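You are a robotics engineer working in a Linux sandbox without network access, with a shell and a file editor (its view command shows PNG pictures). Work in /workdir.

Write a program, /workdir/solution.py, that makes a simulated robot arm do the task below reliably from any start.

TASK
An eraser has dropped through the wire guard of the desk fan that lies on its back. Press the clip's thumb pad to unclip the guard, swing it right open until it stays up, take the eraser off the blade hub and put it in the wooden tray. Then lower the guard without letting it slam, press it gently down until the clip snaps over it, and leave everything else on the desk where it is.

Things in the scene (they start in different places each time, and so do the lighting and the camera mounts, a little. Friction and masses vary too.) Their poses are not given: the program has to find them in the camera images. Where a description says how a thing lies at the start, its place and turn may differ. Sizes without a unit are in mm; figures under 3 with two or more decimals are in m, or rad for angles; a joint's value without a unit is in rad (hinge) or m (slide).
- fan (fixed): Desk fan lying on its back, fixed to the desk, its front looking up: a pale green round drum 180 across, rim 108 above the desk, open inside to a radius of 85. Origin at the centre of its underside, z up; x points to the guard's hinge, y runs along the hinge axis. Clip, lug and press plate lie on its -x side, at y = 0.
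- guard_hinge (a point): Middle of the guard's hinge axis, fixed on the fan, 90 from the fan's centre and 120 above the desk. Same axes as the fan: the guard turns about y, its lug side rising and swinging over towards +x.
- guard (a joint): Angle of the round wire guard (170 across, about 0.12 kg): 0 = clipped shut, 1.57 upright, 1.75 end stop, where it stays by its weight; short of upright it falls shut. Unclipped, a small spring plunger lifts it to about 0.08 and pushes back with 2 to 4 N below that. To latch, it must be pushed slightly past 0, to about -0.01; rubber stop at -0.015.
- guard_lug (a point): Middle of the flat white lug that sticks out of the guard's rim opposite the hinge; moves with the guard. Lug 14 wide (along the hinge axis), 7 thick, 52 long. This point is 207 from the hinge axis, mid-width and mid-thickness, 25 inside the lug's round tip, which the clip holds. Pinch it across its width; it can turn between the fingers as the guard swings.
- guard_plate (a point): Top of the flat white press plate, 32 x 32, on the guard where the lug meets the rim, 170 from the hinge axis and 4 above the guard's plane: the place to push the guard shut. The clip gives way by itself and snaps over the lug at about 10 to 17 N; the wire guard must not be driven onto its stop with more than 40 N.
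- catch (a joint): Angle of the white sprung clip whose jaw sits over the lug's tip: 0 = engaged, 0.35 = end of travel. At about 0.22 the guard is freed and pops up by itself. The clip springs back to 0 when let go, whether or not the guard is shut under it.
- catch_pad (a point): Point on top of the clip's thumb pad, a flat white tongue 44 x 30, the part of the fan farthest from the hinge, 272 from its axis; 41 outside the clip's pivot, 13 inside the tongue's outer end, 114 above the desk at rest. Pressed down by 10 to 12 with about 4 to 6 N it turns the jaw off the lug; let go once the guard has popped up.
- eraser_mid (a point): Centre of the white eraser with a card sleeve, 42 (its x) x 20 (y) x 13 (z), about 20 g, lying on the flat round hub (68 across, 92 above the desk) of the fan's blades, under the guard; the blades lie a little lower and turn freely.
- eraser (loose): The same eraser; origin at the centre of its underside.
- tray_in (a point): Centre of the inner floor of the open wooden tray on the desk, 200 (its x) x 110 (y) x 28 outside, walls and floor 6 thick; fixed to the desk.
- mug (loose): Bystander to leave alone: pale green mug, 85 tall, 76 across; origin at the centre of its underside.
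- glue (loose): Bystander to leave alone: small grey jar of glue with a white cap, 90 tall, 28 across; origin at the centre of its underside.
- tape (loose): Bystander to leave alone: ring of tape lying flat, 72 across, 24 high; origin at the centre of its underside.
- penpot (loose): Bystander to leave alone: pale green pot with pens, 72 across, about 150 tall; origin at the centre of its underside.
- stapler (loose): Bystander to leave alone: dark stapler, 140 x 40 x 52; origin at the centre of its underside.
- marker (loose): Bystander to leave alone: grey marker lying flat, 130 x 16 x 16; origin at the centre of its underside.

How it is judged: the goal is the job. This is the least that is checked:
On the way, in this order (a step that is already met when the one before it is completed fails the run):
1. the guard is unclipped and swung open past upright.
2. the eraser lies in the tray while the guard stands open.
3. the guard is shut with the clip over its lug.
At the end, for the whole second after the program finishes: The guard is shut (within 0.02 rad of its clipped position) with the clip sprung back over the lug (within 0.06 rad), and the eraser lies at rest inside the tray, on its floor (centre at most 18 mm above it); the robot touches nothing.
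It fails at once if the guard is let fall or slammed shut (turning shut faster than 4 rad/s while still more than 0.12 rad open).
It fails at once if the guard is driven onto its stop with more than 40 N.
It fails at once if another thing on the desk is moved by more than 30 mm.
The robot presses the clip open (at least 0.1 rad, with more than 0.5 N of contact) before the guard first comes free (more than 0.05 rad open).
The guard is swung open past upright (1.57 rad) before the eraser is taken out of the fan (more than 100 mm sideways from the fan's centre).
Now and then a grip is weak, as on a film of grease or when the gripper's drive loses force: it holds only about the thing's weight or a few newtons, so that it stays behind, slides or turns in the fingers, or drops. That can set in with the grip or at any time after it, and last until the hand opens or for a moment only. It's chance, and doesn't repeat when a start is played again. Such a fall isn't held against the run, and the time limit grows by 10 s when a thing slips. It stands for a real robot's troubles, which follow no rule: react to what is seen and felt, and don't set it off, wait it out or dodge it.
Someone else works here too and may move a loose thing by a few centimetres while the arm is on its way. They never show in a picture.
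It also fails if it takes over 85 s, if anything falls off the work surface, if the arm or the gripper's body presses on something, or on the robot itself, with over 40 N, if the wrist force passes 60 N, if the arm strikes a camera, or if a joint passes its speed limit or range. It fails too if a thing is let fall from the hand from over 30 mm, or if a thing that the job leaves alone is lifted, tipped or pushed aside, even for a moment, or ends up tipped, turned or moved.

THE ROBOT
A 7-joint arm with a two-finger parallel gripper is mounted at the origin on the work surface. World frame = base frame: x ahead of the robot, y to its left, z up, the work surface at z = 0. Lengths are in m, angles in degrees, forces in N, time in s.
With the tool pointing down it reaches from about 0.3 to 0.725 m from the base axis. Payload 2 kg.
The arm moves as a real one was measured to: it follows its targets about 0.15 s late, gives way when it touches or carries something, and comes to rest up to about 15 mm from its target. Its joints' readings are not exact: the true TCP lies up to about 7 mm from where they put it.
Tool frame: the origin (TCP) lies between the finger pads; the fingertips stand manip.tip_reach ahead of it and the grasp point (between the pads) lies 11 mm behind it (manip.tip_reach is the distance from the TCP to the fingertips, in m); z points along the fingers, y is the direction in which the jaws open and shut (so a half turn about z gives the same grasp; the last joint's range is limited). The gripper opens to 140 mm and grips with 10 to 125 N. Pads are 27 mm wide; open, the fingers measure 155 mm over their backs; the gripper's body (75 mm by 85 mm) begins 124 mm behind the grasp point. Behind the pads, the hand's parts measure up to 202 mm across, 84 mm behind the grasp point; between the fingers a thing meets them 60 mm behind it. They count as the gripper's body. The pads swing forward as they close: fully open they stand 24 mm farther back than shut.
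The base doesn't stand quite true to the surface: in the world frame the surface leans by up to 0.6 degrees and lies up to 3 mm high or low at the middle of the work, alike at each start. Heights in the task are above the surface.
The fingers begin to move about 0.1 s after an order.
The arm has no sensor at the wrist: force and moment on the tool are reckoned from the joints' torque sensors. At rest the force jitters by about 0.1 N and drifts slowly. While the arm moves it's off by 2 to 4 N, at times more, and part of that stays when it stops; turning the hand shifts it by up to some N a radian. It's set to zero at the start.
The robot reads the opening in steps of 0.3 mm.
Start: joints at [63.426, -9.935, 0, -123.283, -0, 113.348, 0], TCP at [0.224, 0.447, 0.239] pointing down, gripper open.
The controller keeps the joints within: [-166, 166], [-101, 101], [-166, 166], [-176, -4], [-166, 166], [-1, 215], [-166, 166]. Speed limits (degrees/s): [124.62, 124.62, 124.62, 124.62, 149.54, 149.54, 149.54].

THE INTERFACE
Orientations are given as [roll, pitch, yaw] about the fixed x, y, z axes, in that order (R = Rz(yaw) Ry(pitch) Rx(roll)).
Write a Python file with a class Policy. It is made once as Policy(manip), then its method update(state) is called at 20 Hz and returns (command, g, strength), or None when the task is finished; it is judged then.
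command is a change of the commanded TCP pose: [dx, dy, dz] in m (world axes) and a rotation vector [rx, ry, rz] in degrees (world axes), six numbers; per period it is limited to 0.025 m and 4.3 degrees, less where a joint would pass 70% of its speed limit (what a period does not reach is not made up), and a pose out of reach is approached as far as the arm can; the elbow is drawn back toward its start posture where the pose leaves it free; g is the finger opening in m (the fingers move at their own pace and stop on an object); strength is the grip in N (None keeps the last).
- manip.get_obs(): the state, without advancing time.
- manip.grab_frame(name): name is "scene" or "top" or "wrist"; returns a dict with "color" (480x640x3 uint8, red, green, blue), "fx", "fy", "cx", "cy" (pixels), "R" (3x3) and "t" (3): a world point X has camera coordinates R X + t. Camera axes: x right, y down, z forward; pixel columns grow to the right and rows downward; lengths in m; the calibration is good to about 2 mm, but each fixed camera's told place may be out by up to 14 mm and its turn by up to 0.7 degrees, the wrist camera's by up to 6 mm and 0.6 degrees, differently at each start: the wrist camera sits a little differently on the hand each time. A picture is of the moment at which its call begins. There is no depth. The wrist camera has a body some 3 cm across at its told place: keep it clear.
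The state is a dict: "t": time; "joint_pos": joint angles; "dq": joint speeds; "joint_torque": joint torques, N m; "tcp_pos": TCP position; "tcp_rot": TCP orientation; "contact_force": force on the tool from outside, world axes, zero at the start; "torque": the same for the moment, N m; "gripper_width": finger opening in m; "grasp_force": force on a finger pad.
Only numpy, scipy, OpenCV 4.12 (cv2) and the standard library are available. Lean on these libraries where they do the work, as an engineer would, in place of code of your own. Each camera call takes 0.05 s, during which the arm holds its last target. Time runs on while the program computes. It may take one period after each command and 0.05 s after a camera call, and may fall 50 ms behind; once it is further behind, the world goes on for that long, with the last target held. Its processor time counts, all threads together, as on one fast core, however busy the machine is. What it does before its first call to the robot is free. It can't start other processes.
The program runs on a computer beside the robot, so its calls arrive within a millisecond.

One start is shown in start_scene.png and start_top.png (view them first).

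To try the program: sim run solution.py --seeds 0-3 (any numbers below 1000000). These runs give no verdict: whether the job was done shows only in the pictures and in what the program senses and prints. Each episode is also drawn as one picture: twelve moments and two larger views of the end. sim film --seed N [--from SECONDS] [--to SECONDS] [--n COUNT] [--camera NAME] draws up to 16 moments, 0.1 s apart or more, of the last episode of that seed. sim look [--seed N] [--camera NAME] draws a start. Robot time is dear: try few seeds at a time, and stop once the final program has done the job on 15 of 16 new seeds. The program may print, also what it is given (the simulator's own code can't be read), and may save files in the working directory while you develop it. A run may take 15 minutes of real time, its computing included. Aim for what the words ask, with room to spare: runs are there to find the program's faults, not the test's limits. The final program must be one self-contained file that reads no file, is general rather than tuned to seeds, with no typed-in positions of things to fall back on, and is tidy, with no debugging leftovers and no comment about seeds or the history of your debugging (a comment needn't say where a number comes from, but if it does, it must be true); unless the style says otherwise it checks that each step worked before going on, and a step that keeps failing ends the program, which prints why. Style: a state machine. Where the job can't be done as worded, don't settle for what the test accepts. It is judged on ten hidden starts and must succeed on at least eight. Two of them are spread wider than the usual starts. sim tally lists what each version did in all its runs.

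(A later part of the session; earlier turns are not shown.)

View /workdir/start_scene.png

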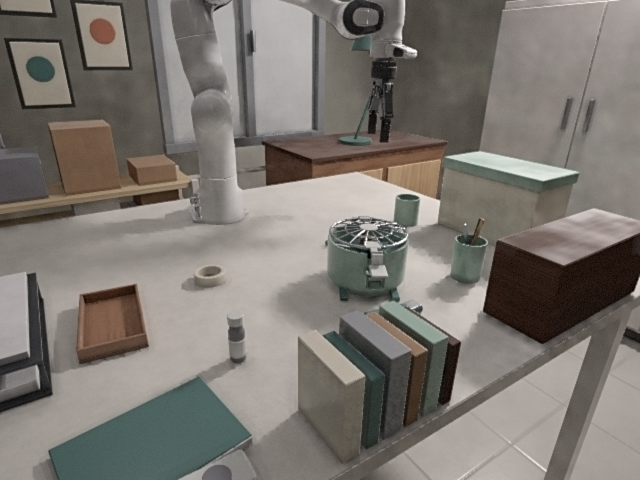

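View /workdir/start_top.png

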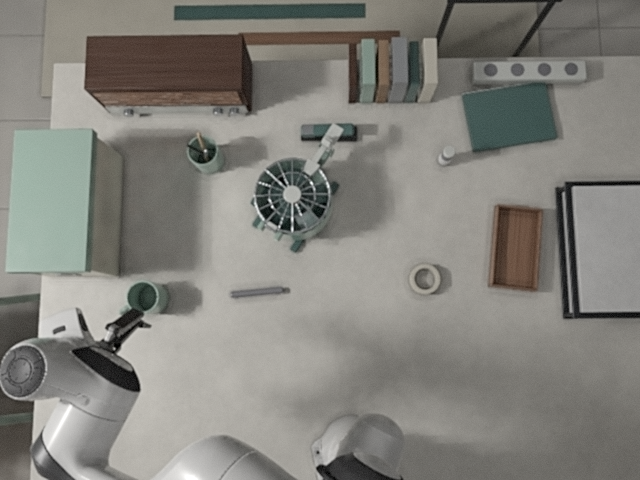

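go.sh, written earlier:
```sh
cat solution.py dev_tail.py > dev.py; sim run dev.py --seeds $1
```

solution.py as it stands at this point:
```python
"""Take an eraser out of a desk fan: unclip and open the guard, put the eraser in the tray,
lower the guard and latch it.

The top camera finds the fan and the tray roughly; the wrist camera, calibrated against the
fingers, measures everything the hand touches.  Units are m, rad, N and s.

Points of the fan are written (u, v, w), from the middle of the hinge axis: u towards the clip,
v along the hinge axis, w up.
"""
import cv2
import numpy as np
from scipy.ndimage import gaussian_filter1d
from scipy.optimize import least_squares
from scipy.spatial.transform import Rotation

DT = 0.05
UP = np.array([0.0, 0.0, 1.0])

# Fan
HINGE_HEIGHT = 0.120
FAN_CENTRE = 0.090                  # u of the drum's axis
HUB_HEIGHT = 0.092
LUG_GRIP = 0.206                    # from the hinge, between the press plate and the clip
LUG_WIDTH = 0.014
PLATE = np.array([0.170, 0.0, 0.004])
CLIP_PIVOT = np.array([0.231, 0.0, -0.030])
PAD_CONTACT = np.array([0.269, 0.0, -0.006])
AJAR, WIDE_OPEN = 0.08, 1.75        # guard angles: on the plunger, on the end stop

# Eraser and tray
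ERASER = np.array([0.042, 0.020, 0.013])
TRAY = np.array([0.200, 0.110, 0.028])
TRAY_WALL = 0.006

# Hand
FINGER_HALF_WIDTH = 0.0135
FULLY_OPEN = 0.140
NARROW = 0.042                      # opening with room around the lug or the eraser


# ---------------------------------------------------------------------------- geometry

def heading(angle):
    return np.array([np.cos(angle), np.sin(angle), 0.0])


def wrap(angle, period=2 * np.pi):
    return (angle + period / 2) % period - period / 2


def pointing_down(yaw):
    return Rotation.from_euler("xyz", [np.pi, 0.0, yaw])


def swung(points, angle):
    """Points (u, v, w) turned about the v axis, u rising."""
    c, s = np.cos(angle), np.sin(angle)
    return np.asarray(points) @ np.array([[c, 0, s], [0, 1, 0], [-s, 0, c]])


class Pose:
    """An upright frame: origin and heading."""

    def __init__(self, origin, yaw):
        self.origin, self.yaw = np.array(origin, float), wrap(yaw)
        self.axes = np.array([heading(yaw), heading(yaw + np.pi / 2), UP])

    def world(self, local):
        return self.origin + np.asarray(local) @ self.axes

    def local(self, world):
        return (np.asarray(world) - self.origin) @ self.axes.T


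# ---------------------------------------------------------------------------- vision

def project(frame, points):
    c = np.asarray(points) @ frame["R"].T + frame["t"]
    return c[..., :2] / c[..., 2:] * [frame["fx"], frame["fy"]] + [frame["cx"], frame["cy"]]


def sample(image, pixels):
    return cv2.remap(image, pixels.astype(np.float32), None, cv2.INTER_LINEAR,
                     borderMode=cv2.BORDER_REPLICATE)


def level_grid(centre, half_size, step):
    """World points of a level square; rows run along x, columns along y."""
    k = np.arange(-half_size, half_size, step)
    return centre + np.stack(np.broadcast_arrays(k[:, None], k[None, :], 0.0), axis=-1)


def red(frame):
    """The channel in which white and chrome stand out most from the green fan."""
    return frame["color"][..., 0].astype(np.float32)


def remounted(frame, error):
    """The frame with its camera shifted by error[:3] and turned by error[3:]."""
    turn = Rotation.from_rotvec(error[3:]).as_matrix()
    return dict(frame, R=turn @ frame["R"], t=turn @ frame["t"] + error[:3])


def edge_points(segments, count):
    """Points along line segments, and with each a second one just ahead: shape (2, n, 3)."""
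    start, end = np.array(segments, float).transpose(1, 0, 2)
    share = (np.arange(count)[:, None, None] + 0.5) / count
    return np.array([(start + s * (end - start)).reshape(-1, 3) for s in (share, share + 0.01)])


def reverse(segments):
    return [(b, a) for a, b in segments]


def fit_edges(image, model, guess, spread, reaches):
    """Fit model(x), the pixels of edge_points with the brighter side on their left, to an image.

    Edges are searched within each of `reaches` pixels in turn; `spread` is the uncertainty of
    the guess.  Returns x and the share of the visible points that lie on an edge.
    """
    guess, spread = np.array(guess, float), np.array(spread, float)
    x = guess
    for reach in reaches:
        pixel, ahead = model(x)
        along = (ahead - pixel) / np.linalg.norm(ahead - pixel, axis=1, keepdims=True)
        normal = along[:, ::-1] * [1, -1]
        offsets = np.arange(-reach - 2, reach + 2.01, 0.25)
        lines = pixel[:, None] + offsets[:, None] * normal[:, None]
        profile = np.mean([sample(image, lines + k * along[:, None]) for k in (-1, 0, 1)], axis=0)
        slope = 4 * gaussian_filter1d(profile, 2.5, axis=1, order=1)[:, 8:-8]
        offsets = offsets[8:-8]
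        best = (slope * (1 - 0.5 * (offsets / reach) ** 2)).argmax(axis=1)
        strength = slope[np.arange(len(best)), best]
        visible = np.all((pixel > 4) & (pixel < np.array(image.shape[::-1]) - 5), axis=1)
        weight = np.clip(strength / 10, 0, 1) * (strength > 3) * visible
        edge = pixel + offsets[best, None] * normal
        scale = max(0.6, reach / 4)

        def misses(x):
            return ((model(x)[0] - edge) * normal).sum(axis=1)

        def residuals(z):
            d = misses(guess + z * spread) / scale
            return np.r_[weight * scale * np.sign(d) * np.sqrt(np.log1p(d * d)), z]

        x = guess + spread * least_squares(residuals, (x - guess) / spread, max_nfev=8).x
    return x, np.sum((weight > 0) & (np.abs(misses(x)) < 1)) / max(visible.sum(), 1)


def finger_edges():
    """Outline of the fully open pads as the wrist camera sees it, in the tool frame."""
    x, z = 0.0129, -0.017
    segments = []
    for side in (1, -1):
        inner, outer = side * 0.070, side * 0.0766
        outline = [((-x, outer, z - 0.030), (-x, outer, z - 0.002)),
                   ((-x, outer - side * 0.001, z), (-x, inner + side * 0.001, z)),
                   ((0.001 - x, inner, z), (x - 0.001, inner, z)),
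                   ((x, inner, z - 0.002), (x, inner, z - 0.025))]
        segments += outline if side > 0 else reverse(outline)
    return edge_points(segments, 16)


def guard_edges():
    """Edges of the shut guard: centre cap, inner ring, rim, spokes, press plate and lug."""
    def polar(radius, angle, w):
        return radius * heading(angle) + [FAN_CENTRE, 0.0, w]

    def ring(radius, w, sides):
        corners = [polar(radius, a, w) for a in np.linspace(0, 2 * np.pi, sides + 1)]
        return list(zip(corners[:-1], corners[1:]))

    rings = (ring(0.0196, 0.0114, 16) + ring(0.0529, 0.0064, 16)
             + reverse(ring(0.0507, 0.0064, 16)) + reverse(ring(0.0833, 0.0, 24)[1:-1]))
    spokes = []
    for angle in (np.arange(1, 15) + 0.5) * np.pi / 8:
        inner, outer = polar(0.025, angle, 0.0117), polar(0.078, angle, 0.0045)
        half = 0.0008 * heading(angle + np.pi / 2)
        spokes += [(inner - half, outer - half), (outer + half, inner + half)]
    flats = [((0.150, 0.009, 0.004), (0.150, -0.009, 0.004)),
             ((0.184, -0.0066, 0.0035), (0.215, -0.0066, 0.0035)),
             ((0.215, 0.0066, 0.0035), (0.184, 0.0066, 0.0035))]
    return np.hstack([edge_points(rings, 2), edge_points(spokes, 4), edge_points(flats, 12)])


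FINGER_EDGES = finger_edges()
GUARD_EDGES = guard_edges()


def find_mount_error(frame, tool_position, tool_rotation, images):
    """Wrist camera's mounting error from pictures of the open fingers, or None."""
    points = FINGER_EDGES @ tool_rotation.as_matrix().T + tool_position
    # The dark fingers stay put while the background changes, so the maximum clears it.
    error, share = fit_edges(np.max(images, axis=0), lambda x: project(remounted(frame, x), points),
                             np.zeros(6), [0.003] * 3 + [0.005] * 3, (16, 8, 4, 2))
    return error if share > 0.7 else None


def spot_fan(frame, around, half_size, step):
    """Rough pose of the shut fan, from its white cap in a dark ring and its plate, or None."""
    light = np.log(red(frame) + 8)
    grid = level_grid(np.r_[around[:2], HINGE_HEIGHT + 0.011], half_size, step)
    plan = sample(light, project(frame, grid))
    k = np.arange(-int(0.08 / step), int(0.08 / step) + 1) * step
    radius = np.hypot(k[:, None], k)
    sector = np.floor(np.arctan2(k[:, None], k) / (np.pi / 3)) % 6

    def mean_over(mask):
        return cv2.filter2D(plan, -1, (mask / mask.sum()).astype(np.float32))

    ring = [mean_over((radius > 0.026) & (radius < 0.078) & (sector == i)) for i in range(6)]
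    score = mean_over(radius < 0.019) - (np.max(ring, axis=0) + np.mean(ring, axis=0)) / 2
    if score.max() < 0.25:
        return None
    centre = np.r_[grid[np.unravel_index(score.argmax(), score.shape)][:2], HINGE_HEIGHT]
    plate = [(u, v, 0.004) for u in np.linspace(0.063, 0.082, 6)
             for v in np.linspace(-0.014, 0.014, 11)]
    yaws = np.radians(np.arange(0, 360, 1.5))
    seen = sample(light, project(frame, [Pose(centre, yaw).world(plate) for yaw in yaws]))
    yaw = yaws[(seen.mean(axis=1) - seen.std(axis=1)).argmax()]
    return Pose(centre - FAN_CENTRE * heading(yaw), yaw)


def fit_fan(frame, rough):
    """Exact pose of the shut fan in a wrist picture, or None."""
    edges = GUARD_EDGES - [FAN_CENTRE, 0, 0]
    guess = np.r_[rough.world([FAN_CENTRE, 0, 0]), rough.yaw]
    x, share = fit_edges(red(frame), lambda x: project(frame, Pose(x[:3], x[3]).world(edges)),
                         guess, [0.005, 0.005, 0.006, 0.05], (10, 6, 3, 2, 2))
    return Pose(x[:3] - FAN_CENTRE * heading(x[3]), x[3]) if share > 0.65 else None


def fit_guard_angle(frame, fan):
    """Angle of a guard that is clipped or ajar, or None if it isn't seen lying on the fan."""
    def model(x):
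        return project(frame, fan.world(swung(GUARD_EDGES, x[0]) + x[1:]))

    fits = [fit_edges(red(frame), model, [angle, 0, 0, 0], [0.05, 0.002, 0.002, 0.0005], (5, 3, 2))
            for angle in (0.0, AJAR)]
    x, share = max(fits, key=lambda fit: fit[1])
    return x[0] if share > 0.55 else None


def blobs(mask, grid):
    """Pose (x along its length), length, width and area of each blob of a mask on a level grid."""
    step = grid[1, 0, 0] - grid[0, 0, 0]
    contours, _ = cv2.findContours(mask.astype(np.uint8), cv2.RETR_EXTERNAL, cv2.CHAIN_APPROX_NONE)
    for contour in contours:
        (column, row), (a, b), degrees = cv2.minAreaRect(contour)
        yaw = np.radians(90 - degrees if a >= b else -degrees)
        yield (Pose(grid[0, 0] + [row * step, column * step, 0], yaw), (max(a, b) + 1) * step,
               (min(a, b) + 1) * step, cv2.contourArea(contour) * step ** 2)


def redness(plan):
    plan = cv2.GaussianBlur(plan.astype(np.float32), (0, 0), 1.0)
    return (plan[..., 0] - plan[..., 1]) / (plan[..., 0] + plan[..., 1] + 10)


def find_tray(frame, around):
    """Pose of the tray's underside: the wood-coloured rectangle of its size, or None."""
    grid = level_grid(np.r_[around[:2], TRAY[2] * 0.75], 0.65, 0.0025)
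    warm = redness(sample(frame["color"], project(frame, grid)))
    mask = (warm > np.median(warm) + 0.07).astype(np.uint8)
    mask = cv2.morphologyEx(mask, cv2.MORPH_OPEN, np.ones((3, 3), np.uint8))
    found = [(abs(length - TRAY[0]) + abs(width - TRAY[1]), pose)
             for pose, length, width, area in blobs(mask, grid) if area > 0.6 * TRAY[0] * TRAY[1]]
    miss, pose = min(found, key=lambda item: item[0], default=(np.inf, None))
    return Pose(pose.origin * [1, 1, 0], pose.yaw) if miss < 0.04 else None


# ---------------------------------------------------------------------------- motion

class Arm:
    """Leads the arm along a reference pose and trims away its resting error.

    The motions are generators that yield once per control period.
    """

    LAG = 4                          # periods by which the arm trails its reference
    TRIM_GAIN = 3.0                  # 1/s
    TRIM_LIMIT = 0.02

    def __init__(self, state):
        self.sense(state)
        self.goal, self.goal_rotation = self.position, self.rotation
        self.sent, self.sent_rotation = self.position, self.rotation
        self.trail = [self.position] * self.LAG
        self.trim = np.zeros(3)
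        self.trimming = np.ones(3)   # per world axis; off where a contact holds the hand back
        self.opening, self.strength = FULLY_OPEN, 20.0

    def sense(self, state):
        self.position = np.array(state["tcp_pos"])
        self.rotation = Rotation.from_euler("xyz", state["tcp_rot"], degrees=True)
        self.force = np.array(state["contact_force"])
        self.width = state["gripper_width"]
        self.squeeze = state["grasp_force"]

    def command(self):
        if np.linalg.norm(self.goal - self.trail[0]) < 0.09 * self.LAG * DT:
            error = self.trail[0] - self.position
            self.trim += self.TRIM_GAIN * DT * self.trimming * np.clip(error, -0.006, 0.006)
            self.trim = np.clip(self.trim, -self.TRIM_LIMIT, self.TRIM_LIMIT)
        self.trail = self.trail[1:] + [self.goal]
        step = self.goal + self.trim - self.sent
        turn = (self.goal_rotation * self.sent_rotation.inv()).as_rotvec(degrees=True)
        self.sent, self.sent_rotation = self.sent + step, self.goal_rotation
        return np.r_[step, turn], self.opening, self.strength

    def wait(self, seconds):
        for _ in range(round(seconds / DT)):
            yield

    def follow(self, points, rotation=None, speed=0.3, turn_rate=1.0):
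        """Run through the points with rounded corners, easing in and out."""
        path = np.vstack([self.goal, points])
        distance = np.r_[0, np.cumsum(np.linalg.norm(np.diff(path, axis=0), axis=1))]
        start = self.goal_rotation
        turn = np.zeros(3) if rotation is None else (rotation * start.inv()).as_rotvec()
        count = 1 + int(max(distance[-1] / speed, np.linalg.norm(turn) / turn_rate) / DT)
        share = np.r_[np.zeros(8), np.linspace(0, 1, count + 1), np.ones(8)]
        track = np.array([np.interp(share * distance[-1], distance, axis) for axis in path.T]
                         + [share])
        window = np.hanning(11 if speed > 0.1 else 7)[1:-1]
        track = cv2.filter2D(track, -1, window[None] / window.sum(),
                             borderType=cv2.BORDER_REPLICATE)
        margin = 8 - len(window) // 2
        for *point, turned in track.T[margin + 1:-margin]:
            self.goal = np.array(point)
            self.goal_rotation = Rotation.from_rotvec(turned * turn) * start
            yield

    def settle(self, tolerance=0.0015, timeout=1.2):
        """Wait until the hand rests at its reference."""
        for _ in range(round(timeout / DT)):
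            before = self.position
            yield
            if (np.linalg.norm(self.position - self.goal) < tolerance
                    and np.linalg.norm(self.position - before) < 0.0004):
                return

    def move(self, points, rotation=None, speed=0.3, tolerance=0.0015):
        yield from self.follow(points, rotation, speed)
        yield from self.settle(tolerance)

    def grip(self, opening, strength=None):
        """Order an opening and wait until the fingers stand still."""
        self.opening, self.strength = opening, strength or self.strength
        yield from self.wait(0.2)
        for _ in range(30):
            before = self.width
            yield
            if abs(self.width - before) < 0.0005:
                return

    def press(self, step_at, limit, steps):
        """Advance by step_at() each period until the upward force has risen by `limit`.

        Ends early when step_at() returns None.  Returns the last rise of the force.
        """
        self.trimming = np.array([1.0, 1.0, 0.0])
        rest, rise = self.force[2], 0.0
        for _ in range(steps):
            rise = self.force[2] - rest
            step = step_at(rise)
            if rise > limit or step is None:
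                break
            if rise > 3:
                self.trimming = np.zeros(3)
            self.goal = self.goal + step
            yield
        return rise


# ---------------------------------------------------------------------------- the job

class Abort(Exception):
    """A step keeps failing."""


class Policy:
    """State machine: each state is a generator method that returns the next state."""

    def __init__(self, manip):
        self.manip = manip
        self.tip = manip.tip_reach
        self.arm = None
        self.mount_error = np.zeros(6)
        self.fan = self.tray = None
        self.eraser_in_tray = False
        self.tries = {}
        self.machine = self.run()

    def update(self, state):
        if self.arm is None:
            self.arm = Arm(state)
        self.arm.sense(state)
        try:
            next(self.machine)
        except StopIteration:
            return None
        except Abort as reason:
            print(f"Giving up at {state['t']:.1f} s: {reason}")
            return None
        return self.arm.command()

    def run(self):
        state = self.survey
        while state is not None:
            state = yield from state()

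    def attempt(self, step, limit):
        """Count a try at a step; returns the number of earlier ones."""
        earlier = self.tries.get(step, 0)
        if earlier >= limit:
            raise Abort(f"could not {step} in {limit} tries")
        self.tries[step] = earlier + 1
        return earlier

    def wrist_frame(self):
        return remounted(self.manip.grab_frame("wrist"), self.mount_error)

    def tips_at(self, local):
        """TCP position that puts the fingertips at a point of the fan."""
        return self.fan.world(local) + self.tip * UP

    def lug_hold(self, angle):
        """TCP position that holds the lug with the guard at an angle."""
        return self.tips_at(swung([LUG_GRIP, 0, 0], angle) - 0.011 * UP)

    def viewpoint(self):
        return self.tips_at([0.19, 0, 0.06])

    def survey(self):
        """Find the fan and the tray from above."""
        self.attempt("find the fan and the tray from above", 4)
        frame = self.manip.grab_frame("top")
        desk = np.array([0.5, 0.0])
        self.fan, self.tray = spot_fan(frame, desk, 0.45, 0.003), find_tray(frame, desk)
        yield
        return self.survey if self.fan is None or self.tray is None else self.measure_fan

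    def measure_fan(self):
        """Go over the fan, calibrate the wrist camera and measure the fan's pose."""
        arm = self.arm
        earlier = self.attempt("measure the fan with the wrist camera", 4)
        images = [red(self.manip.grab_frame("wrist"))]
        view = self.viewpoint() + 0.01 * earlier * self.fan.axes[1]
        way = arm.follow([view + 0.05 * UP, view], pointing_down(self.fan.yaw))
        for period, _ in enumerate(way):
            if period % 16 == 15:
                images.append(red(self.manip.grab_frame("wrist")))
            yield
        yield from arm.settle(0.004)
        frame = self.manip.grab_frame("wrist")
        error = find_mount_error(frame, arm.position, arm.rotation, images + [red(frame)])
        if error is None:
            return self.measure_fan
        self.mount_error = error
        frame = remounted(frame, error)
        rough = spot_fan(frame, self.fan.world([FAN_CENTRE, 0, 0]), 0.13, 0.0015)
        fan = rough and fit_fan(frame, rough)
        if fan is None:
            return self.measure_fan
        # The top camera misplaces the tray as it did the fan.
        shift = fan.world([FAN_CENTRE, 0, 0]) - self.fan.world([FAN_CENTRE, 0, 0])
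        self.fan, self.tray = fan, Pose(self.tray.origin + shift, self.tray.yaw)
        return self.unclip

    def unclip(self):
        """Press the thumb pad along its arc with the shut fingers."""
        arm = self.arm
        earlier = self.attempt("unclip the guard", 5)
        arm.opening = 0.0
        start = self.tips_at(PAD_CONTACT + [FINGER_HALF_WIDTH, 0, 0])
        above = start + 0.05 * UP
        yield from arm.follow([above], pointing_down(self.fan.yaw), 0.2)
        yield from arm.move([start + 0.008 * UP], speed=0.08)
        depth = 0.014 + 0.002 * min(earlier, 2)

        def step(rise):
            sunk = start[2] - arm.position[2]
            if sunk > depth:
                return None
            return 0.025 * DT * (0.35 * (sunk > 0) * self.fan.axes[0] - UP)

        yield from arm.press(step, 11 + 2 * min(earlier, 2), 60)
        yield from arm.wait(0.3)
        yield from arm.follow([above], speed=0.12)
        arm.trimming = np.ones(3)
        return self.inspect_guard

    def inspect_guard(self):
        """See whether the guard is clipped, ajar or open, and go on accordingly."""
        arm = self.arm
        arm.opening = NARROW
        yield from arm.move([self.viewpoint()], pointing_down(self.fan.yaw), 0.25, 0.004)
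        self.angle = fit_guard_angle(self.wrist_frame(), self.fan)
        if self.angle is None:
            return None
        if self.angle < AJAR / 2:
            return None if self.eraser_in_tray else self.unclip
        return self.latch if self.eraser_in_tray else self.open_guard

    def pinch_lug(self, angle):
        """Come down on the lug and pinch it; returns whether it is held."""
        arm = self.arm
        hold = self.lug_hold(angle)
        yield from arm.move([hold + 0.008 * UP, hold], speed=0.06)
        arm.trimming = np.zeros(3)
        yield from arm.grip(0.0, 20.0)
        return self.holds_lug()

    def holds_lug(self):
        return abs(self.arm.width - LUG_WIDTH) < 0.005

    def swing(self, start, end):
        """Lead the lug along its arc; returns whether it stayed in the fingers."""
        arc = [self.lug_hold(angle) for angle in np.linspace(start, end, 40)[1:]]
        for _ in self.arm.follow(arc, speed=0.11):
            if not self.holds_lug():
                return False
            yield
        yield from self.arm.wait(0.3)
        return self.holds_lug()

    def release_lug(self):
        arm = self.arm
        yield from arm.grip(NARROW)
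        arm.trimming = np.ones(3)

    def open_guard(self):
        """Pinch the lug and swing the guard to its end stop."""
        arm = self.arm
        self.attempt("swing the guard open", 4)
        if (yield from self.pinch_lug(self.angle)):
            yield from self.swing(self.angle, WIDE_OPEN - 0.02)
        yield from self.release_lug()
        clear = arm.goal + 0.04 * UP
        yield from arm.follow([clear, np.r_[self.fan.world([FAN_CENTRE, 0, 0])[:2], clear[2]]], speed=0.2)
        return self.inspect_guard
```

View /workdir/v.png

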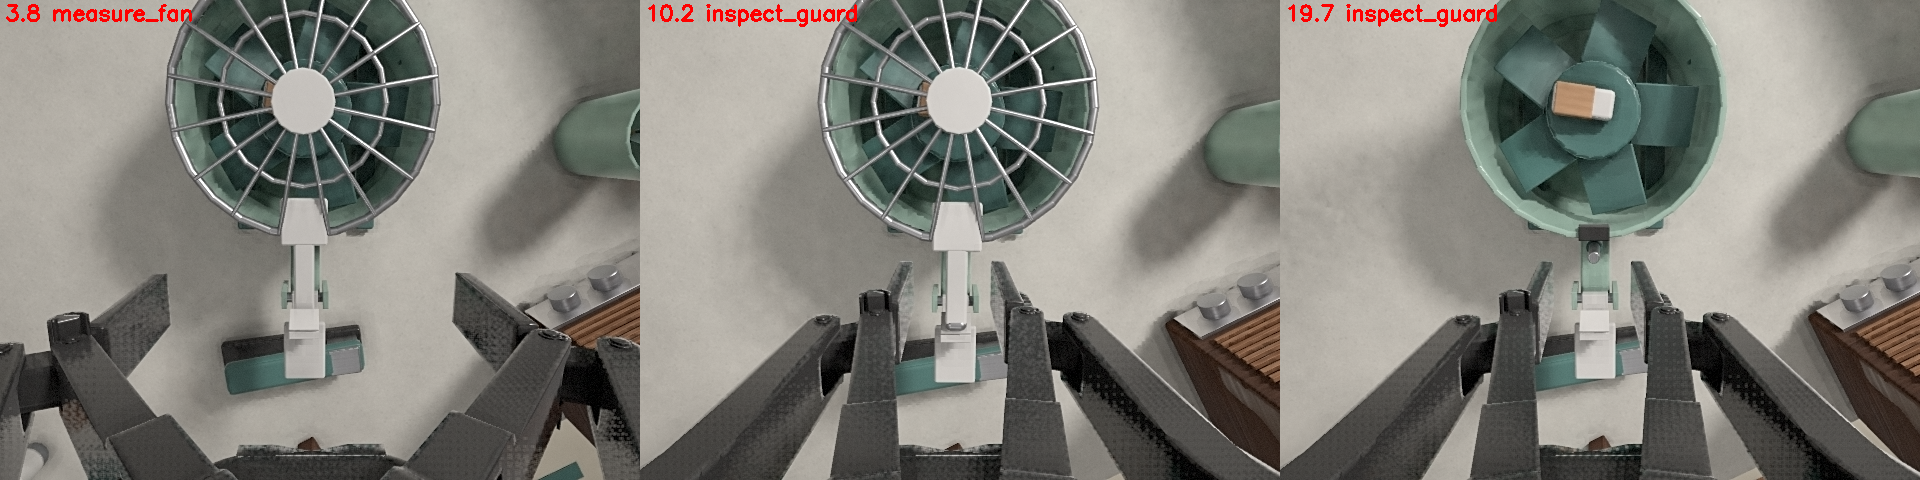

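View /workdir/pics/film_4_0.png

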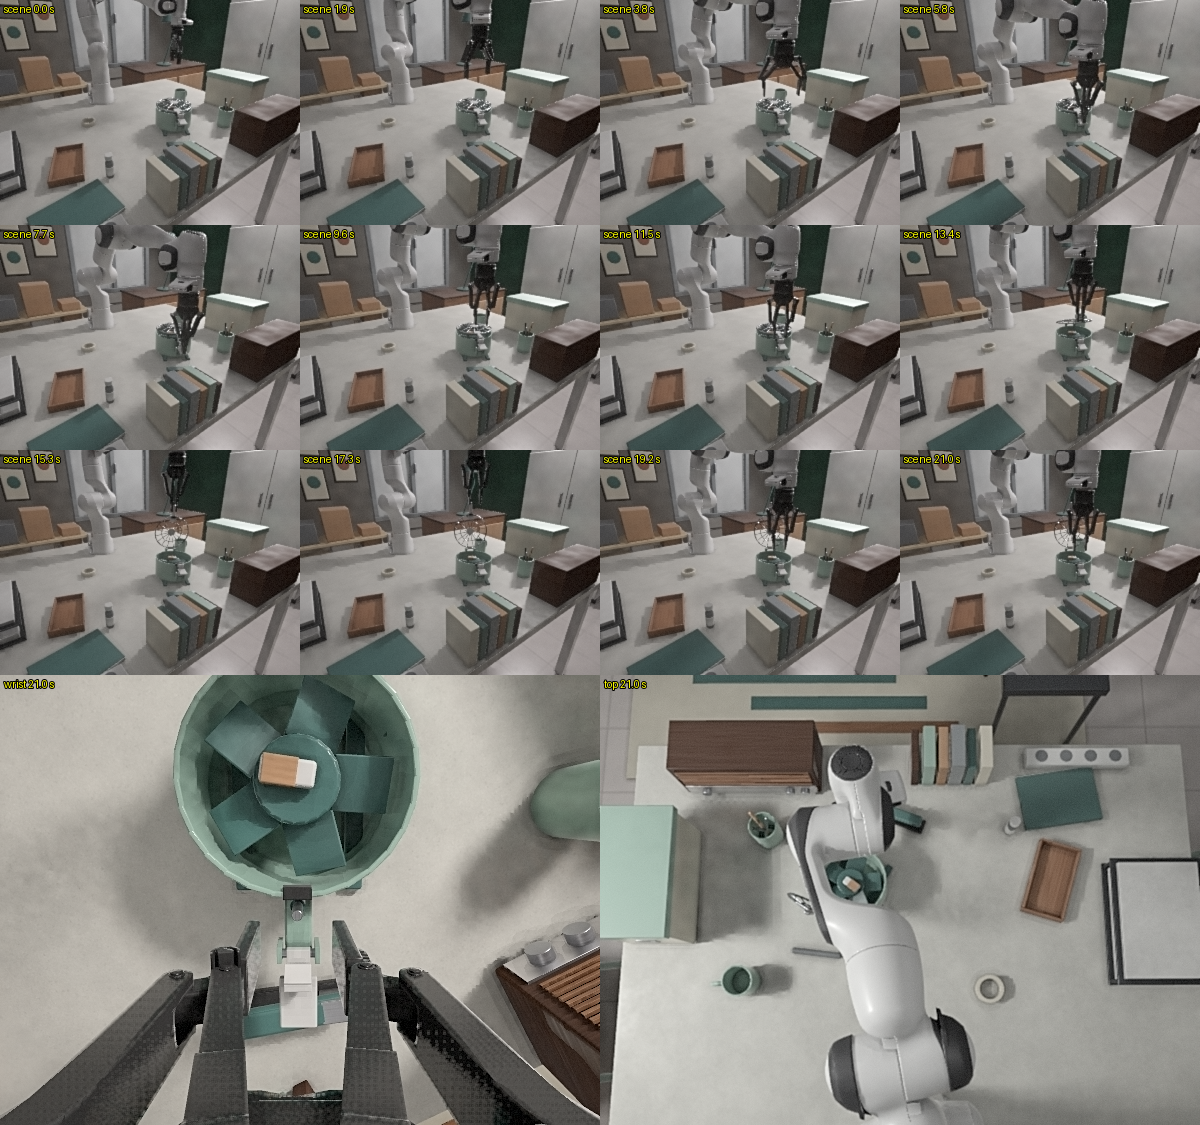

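```bash
cd /workdir; python3 - <<'E'
s=open('solution.py').read()
s=s[:s.index('    def inspect_guard(self):')]
s=s.replace("self.trimming = np.ones(3)   # per world axis; off where a contact holds the hand back","self.free = ANYWHERE         # projects onto the directions no contact holds back")
s=s.replace("""            error = self.trail[0] - self.position
            self.trim += self.TRIM_GAIN * DT * self.trimming * np.clip(error, -0.006, 0.006)""","""            error = self.free @ (self.trail[0] - self.position)
            self.trim += self.TRIM_GAIN * DT * np.clip(error, -0.006, 0.006)""")
s=s.replace("(np.linalg.norm(self.position - self.goal) < tolerance","(np.linalg.norm(self.free @ (self.position - self.goal)) < tolerance")
s=s.replace("UP = np.array([0.0, 0.0, 1.0])\n","UP = np.array([0.0, 0.0, 1.0])\nANYWHERE, SIDEWAYS, NOWHERE = np.eye(3), np.diag([1.0, 1.0, 0.0]), np.zeros((3, 3))\n")
a=s.index('    def press(self, step_at'); b=s.index('# ---------------------------------------------------------------------------- the job')
s=s[:a]+'''    def press(self, lowest, limit, speed=0.025, slant=np.zeros(3)):
        """Go down until the TCP is at height `lowest` or is pushed back with `limit`.

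        `slant` is the sideways travel per unit of descent once in contact.
        Returns whether the force ended the descent.
        """
        self.free = SIDEWAYS
        rest = self.force[2]
        while self.position[2] > lowest and self.goal[2] > lowest - 0.05:
            load = self.force[2] - rest
            if load > limit:
                return True
            if load > 2.5:
                self.free = NOWHERE
            self.goal = self.goal + speed * DT * (slant * (self.free is NOWHERE) - UP)
            yield
        return False

    def rise(self, height, speed=0.15):
        """Leave a contact straight upwards."""
        yield from self.follow([np.r_[self.goal[:2], height]], speed=speed)
        self.free = ANYWHERE


'''+s[b:]
a=s.index('        depth = 0.014')
s=s[:a]+'''        harder = min(earlier, 2)
        yield from arm.press(start[2] - 0.012 - 0.002 * harder, 10 + 2 * harder,
                             slant=0.3 * self.fan.axes[0])
        yield from arm.wait(0.3)
        yield from arm.rise(above[2])
        return self.inspect_guard

    def inspect_guard(self):
        """See whether the guard is clipped, ajar or open, and go on accordingly."""
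        arm = self.arm
        arm.opening = NARROW
        yield from arm.move([self.viewpoint()], pointing_down(self.fan.yaw), 0.25, 0.005)
        self.angle = fit_guard_angle(self.wrist_frame(), self.fan)
        if self.angle is None:
            return self.lower_guard if self.eraser_in_tray else self.find_eraser
        clipped = self.angle < AJAR / 2
        if not self.eraser_in_tray:
            return self.unclip if clipped else self.open_guard
        return None if clipped and self.pressed_shut else self.latch

    def holds(self, width):
        return abs(self.arm.width - width) < 0.005

    def swing(self, start, end):
        """Pinch the lug, lead it along its arc and let go; returns whether it was held throughout."""
        arm = self.arm
        yield from arm.move([self.lug_hold(start) + 0.008 * UP, self.lug_hold(start)], speed=0.06)
        arm.free = NOWHERE
        yield from arm.grip(0.0, 20.0)
        held = self.holds(LUG_WIDTH)
        if held:
            arc = [self.lug_hold(angle) for angle in np.linspace(start, end, 40)[1:]]
            held = yield from self.while_holding(LUG_WIDTH, arm.follow(arc, speed=0.11))
        if held:
            tangent = swung(UP, end) @ self.fan.axes
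            arm.free = np.outer(tangent, tangent)
            held = yield from self.while_holding(LUG_WIDTH, arm.settle(0.003))
        yield from arm.grip(NARROW)
        arm.free = ANYWHERE
        return held

    def while_holding(self, width, motion):
        """Run a motion for as long as the fingers hold something; returns whether they still do."""
        for _ in motion:
            if not self.holds(width):
                return False
            yield
        return self.holds(width)

    def leave_lug(self):
        clear = self.arm.goal + 0.045 * UP
        over_fan = np.r_[self.fan.world([FAN_CENTRE, 0, 0])[:2], clear[2]]
        yield from self.arm.follow([clear, over_fan], speed=0.2)

    def open_guard(self):
        """Swing the guard over to its end stop."""
        self.attempt("swing the guard open", 4)
        yield from self.swing(self.angle, WIDE_OPEN - 0.02)
        yield from self.leave_lug()
        return self.inspect_guard

    def find_eraser(self):
        self.attempt("find the eraser", 4)
        self.eraser = find_eraser(self.wrist_frame(), self.fan.world([FAN_CENTRE, 0, HUB_HEIGHT - HINGE_HEIGHT]))
        yield
        return self.find_eraser if self.eraser is None else self.pick_eraser

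    def pick_eraser(self):
        arm = self.arm
        self.attempt("pick up the eraser", 5)
        yaw = self.fan.yaw + wrap(self.eraser.yaw - self.fan.yaw, np.pi)
        lift = (self.tip + 0.003) * UP
        yield from arm.move([self.eraser.origin + lift + 0.04 * UP], pointing_down(yaw), 0.2, 0.003)
        self.eraser = find_eraser(self.wrist_frame(), self.eraser.origin)
        yaw += wrap(self.eraser.yaw - yaw, np.pi)
        grasp = self.eraser.origin + lift
        yield from arm.move([grasp + 0.015 * UP, grasp], pointing_down(yaw), 0.05)
        yield from arm.grip(0.0, 20.0)
        return self.carry_eraser

    def carry_eraser(self):
        arm = self.arm
        height = self.fan.origin[2] + 0.05 + self.tip
        target = self.tray.origin + (TRAY_WALL + 0.003 + self.tip) * UP
        route = [np.r_[arm.goal[:2], height], np.r_[target[:2], height], target + 0.04 * UP]
        yield from self.while_holding(ERASER[1], arm.follow(route, speed=0.25))
        yield from arm.move([target + 0.008 * UP], speed=0.07, tolerance=0.004)
        yield from arm.press(target[2] - 0.008, 3.0, 0.02)
        yield from arm.grip(NARROW)
        yield from arm.rise(target[2] + 0.06)
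        yield from arm.settle(0.005)
        self.wrist_frame()
        self.eraser_in_tray = True
        return self.lower_guard

    def lower_guard(self):
        """Take the open guard by its lug and lower it onto the plunger."""
        arm = self.arm
        self.attempt("lower the guard", 4)
        above = self.lug_hold(WIDE_OPEN) + 0.05 * UP
        aside = SIDEWAYS @ (arm.goal - above)
        aside *= min(1, 0.14 / np.linalg.norm(aside))
        yield from arm.follow([above + aside, above], pointing_down(self.fan.yaw))
        yield from arm.settle(0.005)
        if (yield from self.swing(WIDE_OPEN, AJAR + 0.01)):
            return self.latch
        yield from self.leave_lug()
        return self.inspect_guard

    def latch(self):
        """Push the press plate down until the clip has snapped over the lug."""
        arm = self.arm
        earlier = self.attempt("latch the guard", 4)
        start = self.tips_at(swung(PLATE, AJAR)) + 0.008 * UP
        above = start + 0.02 * UP
        yield from arm.follow([np.r_[arm.goal[:2], above[2]], above], speed=0.1)
        yield from arm.grip(0.0)
        yield from arm.move([start], speed=0.06)
        yield from arm.press(self.tips_at(PLATE)[2] - 0.008, min(21 + 4 * earlier, 29), 0.02)
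        yield from arm.wait(0.3)
        yield from arm.rise(above[2])
        self.pressed_shut = True
        return self.inspect_guard
'''
s=s.replace("        self.eraser_in_tray = False\n","        self.eraser_in_tray = self.pressed_shut = False\n")
s=s.replace("""        return self.tips_at(swung([LUG_GRIP, 0, 0], angle) - 0.011 * UP)""","""        # The lug rolls a little between the pads as it turns.
        radius = LUG_GRIP + 0.005 * (angle / WIDE_OPEN) ** 2
        return self.tips_at(swung([radius, 0, 0], angle) - 0.011 * UP)""")
s=s.replace("# ---------------------------------------------------------------------------- motion",'''def find_eraser(frame, around):
    grid = level_grid(around + ERASER[2] / 2 * UP, 0.08, 0.0005)
    plan = sample(frame["color"], project(frame, grid))
    mask = (redness(plan) > -0.02) & (plan[..., 0] > 110)
    found = [(abs(length - ERASER[0]) + abs(width - ERASER[1]), pose) for pose, length, width, area in blobs(mask, grid)]
    miss, pose = min(found, key=lambda item: item[0], default=(np.inf, None))
    return Pose(pose.origin - ERASER[2] / 2 * UP, pose.yaw) if miss < 0.015 else None


# ---------------------------------------------------------------------------- motion''')
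open('solution.py','w').write(s)
E
bash go.sh 1
```

```text
seed 1: ran (47.95 s)
  peaks (forces smoothed over 0.04 s; joint_speed as a share of its limit): {'wrist_N': 12.57, 'joint_speed': 0.66}
  printed:
    0.00 survey 
    0.10 measure_fan 
       fit [-0.0033  0.0023  0.     -0.003  -0.004  -0.0015] 0.91
       fit [ 0.5659  0.087   0.1229 -0.068 ] 0.9
    3.75 unclip 
    8.50 inspect_guard 
       fit [ 0.0776  0.0005 -0.0001 -0.0001] 0.94
       fit [ 0.0799  0.0005 -0.0001 -0.0001] 0.93
    10.00 open_guard 0.07759959020201149
    18.05 inspect_guard 0.07759959020201149
       fit [ 0.0002 -0.0005 -0.0012  0.0001] 0.17
       fit [ 0.0672 -0.0027 -0.0003 -0.0001] 0.17
    20.10 find_eraser None
    20.25 pick_eraser None
    23.15 carry_eraser None
    29.60 lower_guard None
    39.65 latch None
    45.60 inspect_guard None
       fit [-0.0002  0.0005  0.0001 -0.0001] 0.95
       fit [ 0.0016  0.0005  0.0001 -0.0002] 0.92
    end 46.6 d/run_0686.pkl fan (array([0.4761, 0.0931, 0.1229]), np.float64(-0.0680311273778531)) tray (array([ 0.5354, -0.3035,  0.0029]), np.float64(0.0)) -0.00016699463937575886 {'find the fan and the tray from above': 1, 'measure the fan with the wrist camera': 1, 'unclip the guard': 1, 'swing the guard open': 1, 'find the eraser': 1, 'pick up the eraser': 1, 'lower the guard': 1, 'latch the guard': 1}
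seed 1 drawn, picture: /workdir/pics/film_5_1.png
1 run
```

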